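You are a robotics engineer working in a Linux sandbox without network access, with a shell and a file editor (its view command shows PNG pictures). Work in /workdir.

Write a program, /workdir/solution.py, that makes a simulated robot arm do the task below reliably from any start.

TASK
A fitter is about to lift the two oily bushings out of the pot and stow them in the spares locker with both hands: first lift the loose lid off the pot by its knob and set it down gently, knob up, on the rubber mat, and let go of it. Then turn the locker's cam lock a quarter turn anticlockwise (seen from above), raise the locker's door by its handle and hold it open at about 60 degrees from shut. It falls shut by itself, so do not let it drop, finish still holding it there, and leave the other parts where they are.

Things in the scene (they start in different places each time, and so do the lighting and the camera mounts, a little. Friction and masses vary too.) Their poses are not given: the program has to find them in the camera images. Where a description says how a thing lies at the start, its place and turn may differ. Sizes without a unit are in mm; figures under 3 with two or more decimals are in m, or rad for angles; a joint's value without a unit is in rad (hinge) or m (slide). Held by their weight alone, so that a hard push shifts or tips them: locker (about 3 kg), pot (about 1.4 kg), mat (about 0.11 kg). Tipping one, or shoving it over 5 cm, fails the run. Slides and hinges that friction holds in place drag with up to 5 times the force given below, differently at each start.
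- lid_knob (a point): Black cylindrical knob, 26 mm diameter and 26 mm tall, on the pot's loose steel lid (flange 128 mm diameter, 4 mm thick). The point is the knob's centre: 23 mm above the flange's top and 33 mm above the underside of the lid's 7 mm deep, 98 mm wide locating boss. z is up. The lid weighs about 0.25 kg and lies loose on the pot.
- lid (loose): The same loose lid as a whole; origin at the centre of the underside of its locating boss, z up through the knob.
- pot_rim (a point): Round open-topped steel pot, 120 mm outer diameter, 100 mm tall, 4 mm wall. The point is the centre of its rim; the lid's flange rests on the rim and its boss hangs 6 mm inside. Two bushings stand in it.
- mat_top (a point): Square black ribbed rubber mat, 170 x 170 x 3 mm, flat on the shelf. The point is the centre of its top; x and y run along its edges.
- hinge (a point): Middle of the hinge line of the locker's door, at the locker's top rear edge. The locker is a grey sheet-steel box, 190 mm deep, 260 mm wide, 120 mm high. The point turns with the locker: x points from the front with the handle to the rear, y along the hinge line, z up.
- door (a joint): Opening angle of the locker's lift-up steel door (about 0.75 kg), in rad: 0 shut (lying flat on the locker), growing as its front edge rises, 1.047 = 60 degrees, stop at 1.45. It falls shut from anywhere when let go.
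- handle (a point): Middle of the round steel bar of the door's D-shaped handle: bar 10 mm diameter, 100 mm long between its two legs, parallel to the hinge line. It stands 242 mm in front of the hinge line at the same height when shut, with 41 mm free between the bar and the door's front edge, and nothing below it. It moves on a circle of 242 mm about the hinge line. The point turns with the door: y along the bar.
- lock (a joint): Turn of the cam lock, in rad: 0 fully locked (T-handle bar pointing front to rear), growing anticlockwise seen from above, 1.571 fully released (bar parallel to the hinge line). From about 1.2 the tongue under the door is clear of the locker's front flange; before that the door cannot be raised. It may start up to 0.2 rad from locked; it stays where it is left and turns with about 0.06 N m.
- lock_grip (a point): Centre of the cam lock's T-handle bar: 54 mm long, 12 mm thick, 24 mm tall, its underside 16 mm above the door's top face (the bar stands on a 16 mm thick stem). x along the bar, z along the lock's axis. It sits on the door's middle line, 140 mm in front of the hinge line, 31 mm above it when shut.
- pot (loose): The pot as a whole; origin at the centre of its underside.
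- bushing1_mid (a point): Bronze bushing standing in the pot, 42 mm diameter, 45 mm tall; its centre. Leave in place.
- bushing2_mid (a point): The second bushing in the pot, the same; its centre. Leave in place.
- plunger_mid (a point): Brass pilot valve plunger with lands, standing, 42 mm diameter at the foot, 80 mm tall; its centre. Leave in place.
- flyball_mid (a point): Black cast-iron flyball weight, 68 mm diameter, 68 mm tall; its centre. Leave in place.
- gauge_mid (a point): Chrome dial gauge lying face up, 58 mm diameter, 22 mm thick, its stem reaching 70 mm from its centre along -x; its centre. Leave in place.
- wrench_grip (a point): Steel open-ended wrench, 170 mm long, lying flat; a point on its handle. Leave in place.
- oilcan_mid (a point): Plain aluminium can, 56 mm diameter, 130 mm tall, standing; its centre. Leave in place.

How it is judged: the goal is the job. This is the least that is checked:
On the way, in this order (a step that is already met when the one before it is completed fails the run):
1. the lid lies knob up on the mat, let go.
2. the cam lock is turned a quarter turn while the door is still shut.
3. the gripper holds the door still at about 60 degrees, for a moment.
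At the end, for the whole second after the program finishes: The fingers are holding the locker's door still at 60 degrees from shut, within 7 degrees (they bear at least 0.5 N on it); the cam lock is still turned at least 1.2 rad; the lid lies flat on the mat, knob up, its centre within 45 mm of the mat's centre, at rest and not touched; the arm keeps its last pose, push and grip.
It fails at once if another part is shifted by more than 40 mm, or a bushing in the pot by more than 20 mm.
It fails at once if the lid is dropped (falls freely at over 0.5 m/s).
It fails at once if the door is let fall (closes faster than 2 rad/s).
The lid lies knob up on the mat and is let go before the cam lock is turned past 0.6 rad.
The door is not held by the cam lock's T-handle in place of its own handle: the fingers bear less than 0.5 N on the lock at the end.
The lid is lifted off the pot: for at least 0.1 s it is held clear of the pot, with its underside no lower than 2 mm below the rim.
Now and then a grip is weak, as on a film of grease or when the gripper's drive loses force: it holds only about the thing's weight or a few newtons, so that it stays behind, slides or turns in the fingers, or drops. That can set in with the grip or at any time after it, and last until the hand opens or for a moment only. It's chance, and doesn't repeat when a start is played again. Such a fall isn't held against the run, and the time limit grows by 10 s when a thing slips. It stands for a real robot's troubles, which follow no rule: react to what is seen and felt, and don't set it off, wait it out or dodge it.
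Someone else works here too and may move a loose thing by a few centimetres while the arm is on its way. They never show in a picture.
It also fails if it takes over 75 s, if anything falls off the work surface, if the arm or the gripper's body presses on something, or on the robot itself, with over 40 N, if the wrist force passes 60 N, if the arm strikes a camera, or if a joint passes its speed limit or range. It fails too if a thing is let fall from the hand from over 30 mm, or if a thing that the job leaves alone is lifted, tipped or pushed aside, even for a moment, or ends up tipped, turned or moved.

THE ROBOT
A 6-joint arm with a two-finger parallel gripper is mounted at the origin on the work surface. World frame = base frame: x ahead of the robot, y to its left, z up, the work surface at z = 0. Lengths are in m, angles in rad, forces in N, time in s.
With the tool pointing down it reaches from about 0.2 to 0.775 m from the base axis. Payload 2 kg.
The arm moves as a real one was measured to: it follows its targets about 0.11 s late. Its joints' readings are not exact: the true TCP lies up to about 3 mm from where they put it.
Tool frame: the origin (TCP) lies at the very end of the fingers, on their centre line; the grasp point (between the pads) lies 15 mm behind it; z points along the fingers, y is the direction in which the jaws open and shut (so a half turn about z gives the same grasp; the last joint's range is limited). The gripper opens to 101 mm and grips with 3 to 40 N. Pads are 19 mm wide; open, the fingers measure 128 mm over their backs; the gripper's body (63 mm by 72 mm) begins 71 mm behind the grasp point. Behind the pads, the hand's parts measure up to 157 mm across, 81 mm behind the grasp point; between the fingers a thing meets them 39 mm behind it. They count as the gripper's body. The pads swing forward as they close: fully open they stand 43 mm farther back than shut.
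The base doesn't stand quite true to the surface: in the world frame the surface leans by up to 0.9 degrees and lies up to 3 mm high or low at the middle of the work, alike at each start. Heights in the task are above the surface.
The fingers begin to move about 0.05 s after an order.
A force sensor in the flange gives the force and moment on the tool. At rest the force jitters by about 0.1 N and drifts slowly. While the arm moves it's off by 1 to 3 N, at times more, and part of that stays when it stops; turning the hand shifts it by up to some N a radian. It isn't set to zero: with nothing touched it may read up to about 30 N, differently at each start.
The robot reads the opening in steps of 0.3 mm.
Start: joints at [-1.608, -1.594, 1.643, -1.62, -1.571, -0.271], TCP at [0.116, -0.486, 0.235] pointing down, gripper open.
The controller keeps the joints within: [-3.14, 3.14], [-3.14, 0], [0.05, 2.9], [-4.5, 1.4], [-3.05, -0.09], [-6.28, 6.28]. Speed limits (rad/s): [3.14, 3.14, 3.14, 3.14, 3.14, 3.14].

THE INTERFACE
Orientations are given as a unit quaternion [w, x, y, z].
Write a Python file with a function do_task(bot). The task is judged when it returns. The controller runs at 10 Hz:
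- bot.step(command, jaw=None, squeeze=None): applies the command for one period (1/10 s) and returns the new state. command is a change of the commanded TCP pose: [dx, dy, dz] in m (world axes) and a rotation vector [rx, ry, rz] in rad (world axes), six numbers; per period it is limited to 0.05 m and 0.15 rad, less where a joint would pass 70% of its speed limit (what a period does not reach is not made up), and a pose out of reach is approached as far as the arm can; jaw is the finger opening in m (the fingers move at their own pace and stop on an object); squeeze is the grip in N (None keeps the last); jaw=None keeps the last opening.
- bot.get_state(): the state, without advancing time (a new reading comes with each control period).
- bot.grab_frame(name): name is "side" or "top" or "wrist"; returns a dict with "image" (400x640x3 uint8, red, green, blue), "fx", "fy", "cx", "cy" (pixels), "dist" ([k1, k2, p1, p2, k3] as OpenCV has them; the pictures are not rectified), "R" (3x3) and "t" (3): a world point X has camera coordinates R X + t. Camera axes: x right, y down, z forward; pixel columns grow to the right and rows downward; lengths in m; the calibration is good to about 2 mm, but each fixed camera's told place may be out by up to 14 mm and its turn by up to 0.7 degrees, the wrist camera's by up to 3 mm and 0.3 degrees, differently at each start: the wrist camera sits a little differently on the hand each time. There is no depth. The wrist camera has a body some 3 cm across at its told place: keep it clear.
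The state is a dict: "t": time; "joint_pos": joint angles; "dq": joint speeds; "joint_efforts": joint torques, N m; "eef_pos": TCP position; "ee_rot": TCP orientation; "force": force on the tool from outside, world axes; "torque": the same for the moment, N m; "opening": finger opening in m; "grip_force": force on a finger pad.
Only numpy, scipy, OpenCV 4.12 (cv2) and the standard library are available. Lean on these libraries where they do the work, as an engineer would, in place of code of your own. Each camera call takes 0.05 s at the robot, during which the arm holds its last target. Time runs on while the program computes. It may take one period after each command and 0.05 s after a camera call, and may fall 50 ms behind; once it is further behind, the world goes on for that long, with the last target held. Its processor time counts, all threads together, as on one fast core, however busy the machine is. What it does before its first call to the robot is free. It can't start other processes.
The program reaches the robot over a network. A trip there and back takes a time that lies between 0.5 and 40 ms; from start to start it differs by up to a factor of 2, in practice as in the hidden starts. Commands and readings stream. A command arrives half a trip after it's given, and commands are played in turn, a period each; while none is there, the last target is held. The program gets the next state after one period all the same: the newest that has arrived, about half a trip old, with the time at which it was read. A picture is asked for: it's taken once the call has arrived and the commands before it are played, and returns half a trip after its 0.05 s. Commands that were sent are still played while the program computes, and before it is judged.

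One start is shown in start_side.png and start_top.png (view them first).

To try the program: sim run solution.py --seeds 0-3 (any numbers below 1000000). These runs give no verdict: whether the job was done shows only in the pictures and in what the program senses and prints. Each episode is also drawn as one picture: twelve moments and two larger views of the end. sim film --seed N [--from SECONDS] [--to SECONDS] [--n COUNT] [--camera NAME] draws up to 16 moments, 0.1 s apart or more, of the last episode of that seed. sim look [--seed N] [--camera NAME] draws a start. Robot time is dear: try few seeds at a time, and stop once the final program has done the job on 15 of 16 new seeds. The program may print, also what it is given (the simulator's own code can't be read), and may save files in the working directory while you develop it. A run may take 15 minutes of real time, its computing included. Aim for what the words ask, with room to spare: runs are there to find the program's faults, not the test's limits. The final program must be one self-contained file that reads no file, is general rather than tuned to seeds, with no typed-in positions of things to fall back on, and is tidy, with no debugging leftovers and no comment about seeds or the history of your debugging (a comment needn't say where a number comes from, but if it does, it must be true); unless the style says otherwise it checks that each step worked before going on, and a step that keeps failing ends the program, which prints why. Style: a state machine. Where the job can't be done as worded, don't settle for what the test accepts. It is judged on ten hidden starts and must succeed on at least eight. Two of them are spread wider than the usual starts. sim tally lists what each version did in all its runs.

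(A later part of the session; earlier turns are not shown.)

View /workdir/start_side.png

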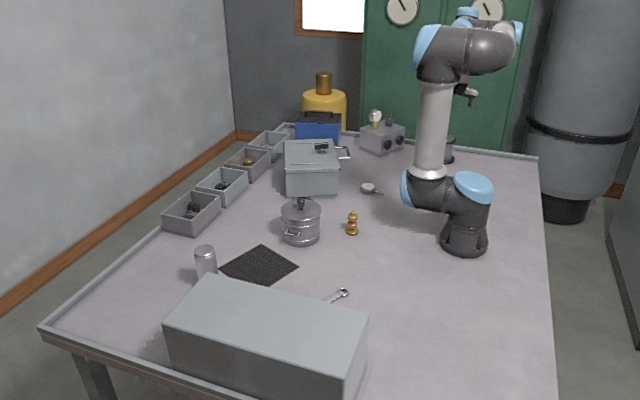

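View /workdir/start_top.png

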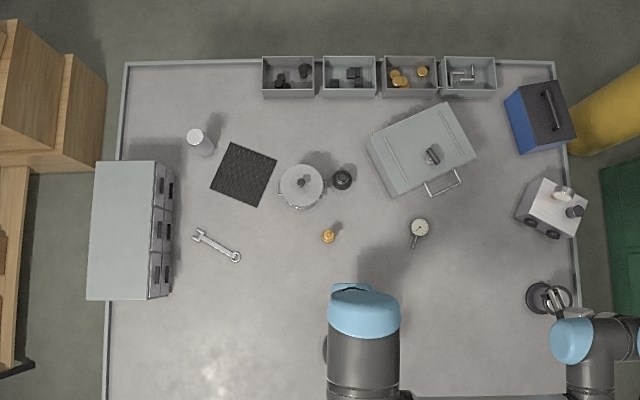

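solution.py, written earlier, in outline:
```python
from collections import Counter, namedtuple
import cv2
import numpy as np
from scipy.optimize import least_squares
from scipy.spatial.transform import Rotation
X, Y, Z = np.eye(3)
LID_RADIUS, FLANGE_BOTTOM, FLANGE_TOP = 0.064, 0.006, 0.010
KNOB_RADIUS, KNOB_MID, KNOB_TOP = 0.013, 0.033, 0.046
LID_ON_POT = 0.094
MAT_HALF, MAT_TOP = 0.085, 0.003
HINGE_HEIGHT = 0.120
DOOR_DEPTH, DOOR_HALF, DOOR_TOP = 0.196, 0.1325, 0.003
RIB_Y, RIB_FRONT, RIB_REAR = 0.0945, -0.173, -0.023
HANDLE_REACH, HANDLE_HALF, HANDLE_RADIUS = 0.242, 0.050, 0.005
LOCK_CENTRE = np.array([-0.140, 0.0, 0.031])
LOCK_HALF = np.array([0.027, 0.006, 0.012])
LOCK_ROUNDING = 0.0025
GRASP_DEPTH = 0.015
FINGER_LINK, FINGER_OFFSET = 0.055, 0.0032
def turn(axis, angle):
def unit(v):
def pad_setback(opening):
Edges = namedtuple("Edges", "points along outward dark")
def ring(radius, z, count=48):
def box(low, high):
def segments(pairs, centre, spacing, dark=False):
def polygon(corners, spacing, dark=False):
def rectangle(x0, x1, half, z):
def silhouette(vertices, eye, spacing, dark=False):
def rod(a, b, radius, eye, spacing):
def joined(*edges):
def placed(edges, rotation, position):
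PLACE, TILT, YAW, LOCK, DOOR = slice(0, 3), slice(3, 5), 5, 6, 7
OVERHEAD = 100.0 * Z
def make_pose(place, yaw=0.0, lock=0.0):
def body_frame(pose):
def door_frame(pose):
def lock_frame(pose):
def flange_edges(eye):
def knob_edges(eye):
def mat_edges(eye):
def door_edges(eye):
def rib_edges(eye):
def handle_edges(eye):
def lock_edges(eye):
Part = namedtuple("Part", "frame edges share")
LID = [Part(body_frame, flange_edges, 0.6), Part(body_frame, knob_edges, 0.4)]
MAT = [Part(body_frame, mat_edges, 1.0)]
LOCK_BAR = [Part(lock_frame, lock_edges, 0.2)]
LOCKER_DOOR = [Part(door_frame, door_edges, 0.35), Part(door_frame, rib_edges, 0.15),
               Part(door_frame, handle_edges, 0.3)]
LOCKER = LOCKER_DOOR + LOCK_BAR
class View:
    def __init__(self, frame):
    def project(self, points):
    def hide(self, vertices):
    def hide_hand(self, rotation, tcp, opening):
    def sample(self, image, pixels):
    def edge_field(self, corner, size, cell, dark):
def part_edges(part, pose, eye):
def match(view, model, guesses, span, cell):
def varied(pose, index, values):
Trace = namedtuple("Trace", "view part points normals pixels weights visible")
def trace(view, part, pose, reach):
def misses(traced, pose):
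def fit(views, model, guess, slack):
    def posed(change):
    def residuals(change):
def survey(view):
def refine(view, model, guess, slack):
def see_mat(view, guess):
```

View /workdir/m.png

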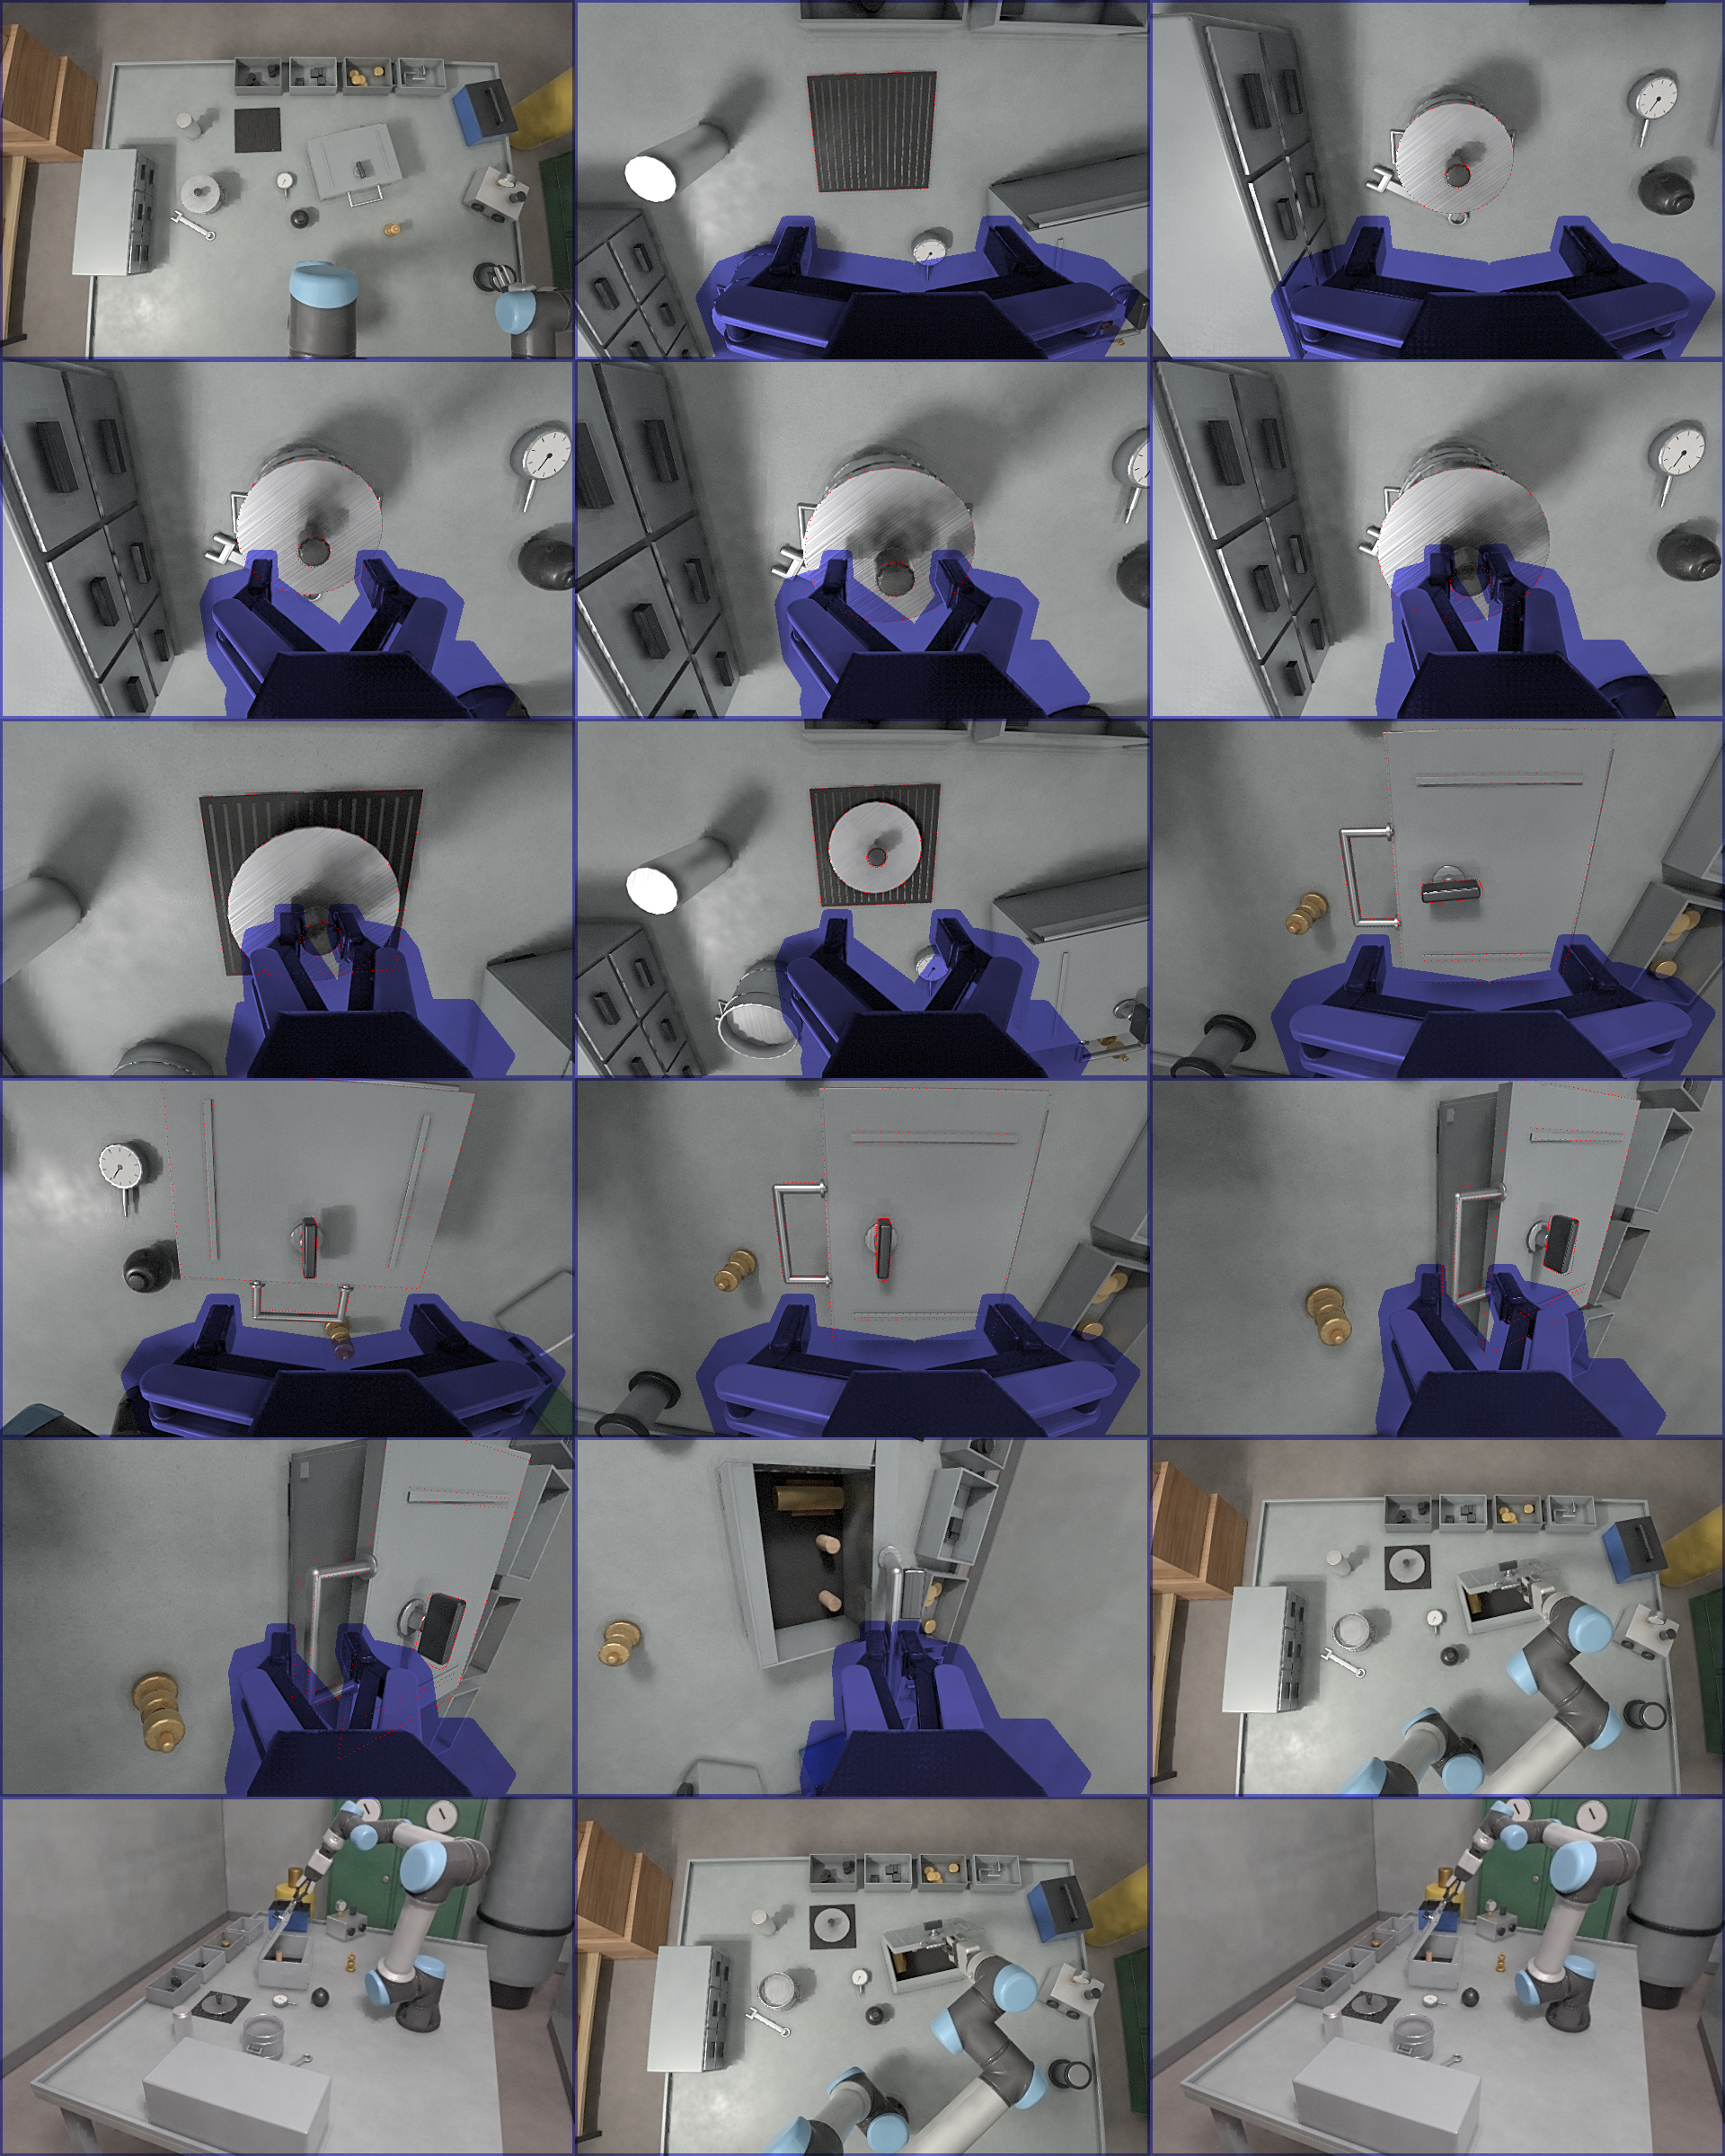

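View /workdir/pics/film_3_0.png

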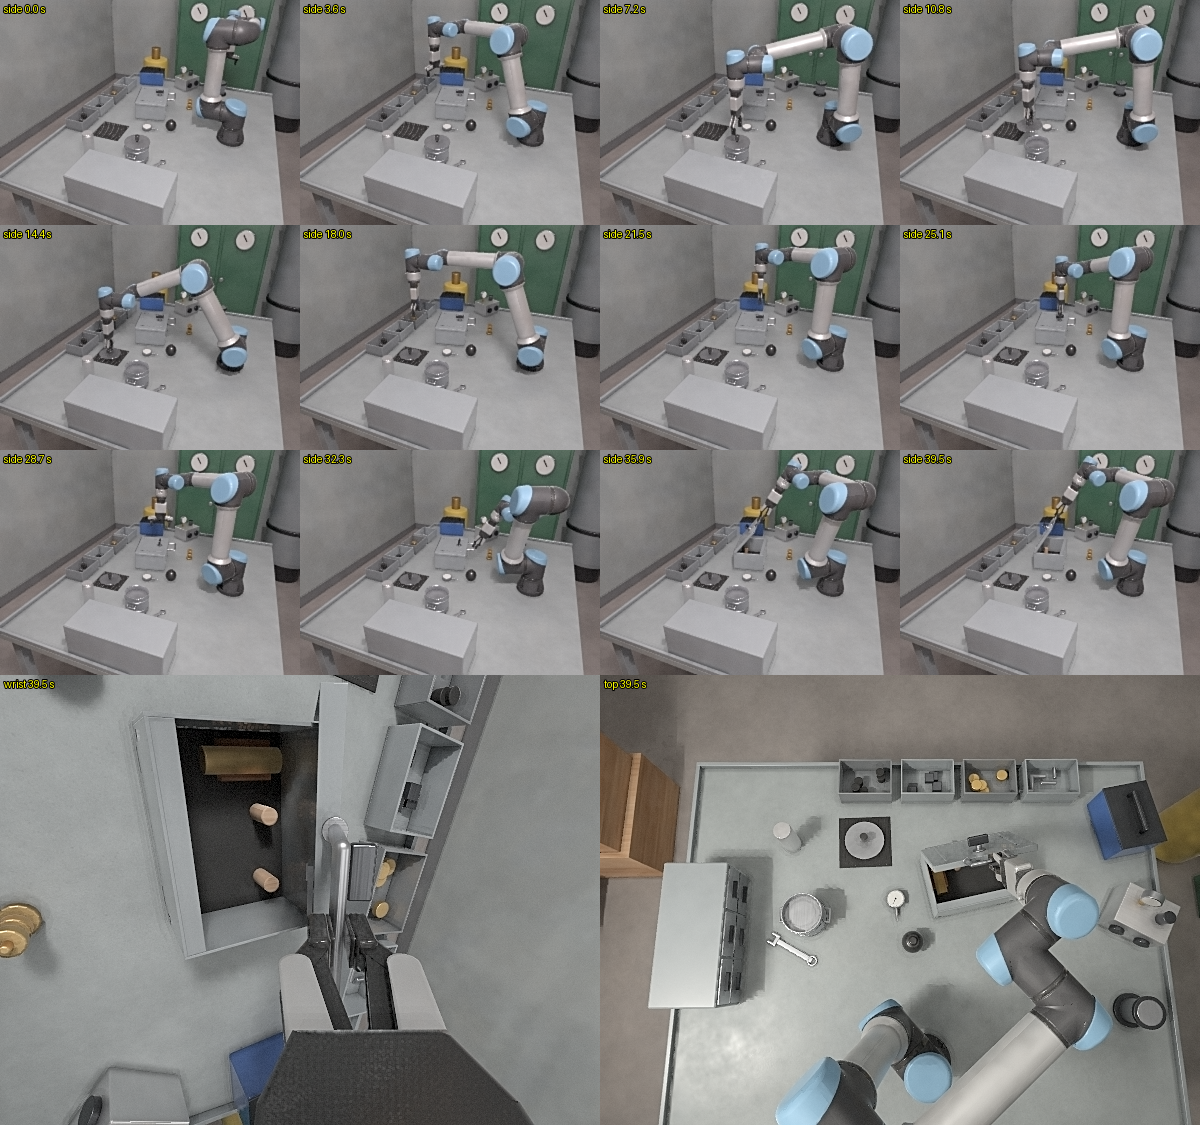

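```bash
cd /workdir; cat > kin.py <<'E'
import numpy as np
from scipy.spatial.transform import Rotation as Ro
from scipy.optimize import least_squares
import solution as V
np.set_printoptions(precision=3,suppress=True,linewidth=200)
def fk(q):
    d=[.1625,0,0,.1333,.0997,.0996];a=[0,-.425,-.3922,0,0,0];al=[np.pi/2,0,0,np.pi/2,-np.pi/2,0]
    T=np.diag([-1.,-1,1,1]);Ts=[]
    for i in range(6):
        c,s,ca,sa=np.cos(q[i]),np.sin(q[i]),np.cos(al[i]),np.sin(al[i])
        T=T@np.array([[c,-s*ca,s*sa,a[i]*c],[s,c*ca,-c*sa,a[i]*s],[0,sa,ca,d[i]],[0,0,0,1]]);Ts.append(T)
    E=np.array([[0,-1,0,0],[1,0,0,0],[0,0,1,.2334],[0,0,0,1.]])
    E[:3,:3]=np.array([[0,1,0],[1,0,0],[0,0,0]])*0+R0
    return Ts,T@E
R0=np.eye(3);q0=np.array([-1.6083,-1.5939,1.6434,-1.6203,-1.5708,-0.2714])
R0=np.round(fk(q0)[0][-1][:3,:3].T@Ro.from_quat([0,.7848,-.6198,0],scalar_first=True).as_matrix())
def ik(p,R,q):
    def r(q):
        T=fk(q)[1];return np.r_[T[:3,3]-p,(Ro.from_matrix(T[:3,:3])*R.inv()).as_rotvec()*.3]
    s=least_squares(r,q);return s.x,np.linalg.norm(s.fun)
def clear(q):
    Ts,T=fk(q);o=[t[:3,3] for t in Ts];n=Ts[0][:3,2];u=np.linspace(0,1,25)[:,None]
    seg=lambda a,b,r:(a+u*(b-a),r)
    A=dict(base=seg(np.zeros(3),o[0]+[0,0,.02],.065),sh=seg(o[0],o[0]+.16*n,.062),up=seg(o[0]+.138*n,o[1]+.138*n,.052))
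    cam=T[:3,3]+T[:3,:3]@[.0945,-.022,-.175]
    B=dict(w1=seg(o[2]-.01*n,o[3],.042),w2=seg(o[3]-.015*Ts[3][:3,2],o[4]+.01*Ts[3][:3,2],.042),w3=seg(o[4]-.02*Ts[4][:3,2],o[5]+.12*Ts[5][:3,2],.042),cam=seg(cam,cam,.025))
    r={a+'-'+b:np.linalg.norm(A[a][0][:,None]-B[b][0],axis=2).min()-A[a][1]-B[b][1] for a in A for b in B}
    r['fore-cam']=np.linalg.norm(seg(o[1],o[2],0)[0]-cam,axis=1).min()-.065
    k=min(r,key=r.get);return k,round(r[k],3)
if __name__=='__main__':
  for r in (.33,.36,.39,.42):
    for dy in (-.4,0,.4,.8):
        az=-.45;h=np.array([r*np.cos(az),r*np.sin(az),.12]);yaw=az+dy;row=[]
        for tilt in (10,20,30):
            R=V.turn(V.turn(V.Z,yaw).apply(V.Y),-np.radians(tilt))*V.pointing_down(yaw+np.pi/2);w=[]
            for b in (-.04,.015):
                q,e=ik(h+b*R.apply(V.Z),R,np.array([-.8,-1.6,2.2,-2.3,-1.57,-2.]));w.append((clear(q)[::-1],round(q[2],2),round(q[4],2)))
            row.append(min(w))
        print(r,dy,*[f'{a[0]:.3f} {a[1]} q3 {b} q5 {c} |' for a,b,c in row])
  import pickle
  L=pickle.load(open('data/run_224512205.pkl','rb'));print(min((clear(s[-1]['joint_pos'])[::-1],s[0]) for s in L['steps']))
E
python3 kin.py
cat > t8.py <<'E'
import sys,pickle,numpy as np,solution as V,dbg
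from scipy.spatial.transform import Rotation as Ro
L=pickle.load(open('data/run_224512205.pkl','rb'));ims=[]
p=V.make_pose([.6255,-.129,.1215],.223,1.58)
for i in (10,11,12,13):
    n,st,f,s=L['frames'][i];v=V.View(f);q=p.copy();q[7]=1.047*(i==13)
    ims.append(dbg.draw(V,v,[(V.LOCKER,q)],k=2)[:640,400:1150])
dbg.sheet(ims,2)
E
python3 t8.py
```

View /workdir/m.png

```text
0.33 -0.4 0.154 up-w2 q3 2.41 q5 -1.57 | 0.113 up-w2 q3 2.54 q5 -1.56 | 0.065 base-w1 q3 2.68 q5 -1.55 |
0.33 0 0.149 sh-cam q3 2.41 q5 -1.49 | 0.103 sh-cam q3 2.54 q5 -1.36 | 0.046 sh-w3 q3 2.49 q5 -1.09 |
0.33 0.4 0.120 sh-cam q3 2.4 q5 -1.43 | 0.072 sh-cam q3 2.5 q5 -1.25 | 0.021 sh-cam q3 2.57 q5 -1.05 |
0.33 0.8 0.116 sh-cam q3 2.36 q5 -1.4 | 0.080 sh-cam q3 2.42 q5 -1.22 | 0.045 sh-cam q3 2.47 q5 -1.07 |
0.36 -0.4 0.167 up-w2 q3 2.36 q5 -1.58 | 0.126 up-w2 q3 2.5 q5 -1.58 | 0.079 up-w2 q3 2.64 q5 -1.59 |
0.36 0 0.166 up-w2 q3 2.37 q5 -1.49 | 0.124 up-w2 q3 2.51 q5 -1.39 | 0.076 base-w1 q3 2.65 q5 -1.23 |
0.36 0.4 0.152 sh-cam q3 2.35 q5 -1.43 | 0.106 sh-cam q3 2.47 q5 -1.26 | 0.056 sh-cam q3 2.57 q5 -1.06 |
0.36 0.8 0.146 sh-cam q3 2.31 q5 -1.4 | 0.110 sh-cam q3 2.39 q5 -1.22 | 0.075 sh-cam q3 2.45 q5 -1.06 |
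0.39 -0.4 0.182 up-w2 q3 2.31 q5 -1.58 | 0.141 up-w2 q3 2.45 q5 -1.6 | 0.095 up-w2 q3 2.6 q5 -1.62 |
0.39 0 0.180 up-w2 q3 2.32 q5 -1.5 | 0.137 up-w2 q3 2.47 q5 -1.41 | 0.088 up-w2 q3 2.62 q5 -1.28 |
0.39 0.4 0.184 fore-cam q3 2.19 q5 -1.44 | 0.141 sh-cam q3 2.43 q5 -1.28 | 0.093 sh-cam q3 2.44 q5 -1.06 |
0.39 0.8 0.159 fore-cam q3 2.15 q5 -1.4 | 0.141 sh-cam q3 2.34 q5 -1.22 | 0.107 sh-cam q3 2.41 q5 -1.05 |
0.42 -0.4 0.196 up-w2 q3 2.25 q5 -1.59 | 0.157 up-w2 q3 2.4 q5 -1.61 | 0.113 up-w2 q3 2.54 q5 -1.63 |
0.42 0 0.194 up-w2 q3 2.26 q5 -1.51 | 0.152 up-w2 q3 2.41 q5 -1.42 | 0.103 up-w2 q3 2.57 q5 -1.31 |
0.42 0.4 0.186 fore-cam q3 2.14 q5 -1.44 | 0.163 up-w2 q3 2.38 q5 -1.29 | 0.124 up-w2 q3 2.51 q5 -1.1 |
0.42 0.8 0.162 fore-cam q3 2.1 q5 -1.4 | 0.168 fore-cam q3 2.19 q5 -1.22 | 0.139 sh-cam q3 2.37 q5 -1.05 |
((np.float64(0.14), 'sh-cam'), 'grip_handle')
```

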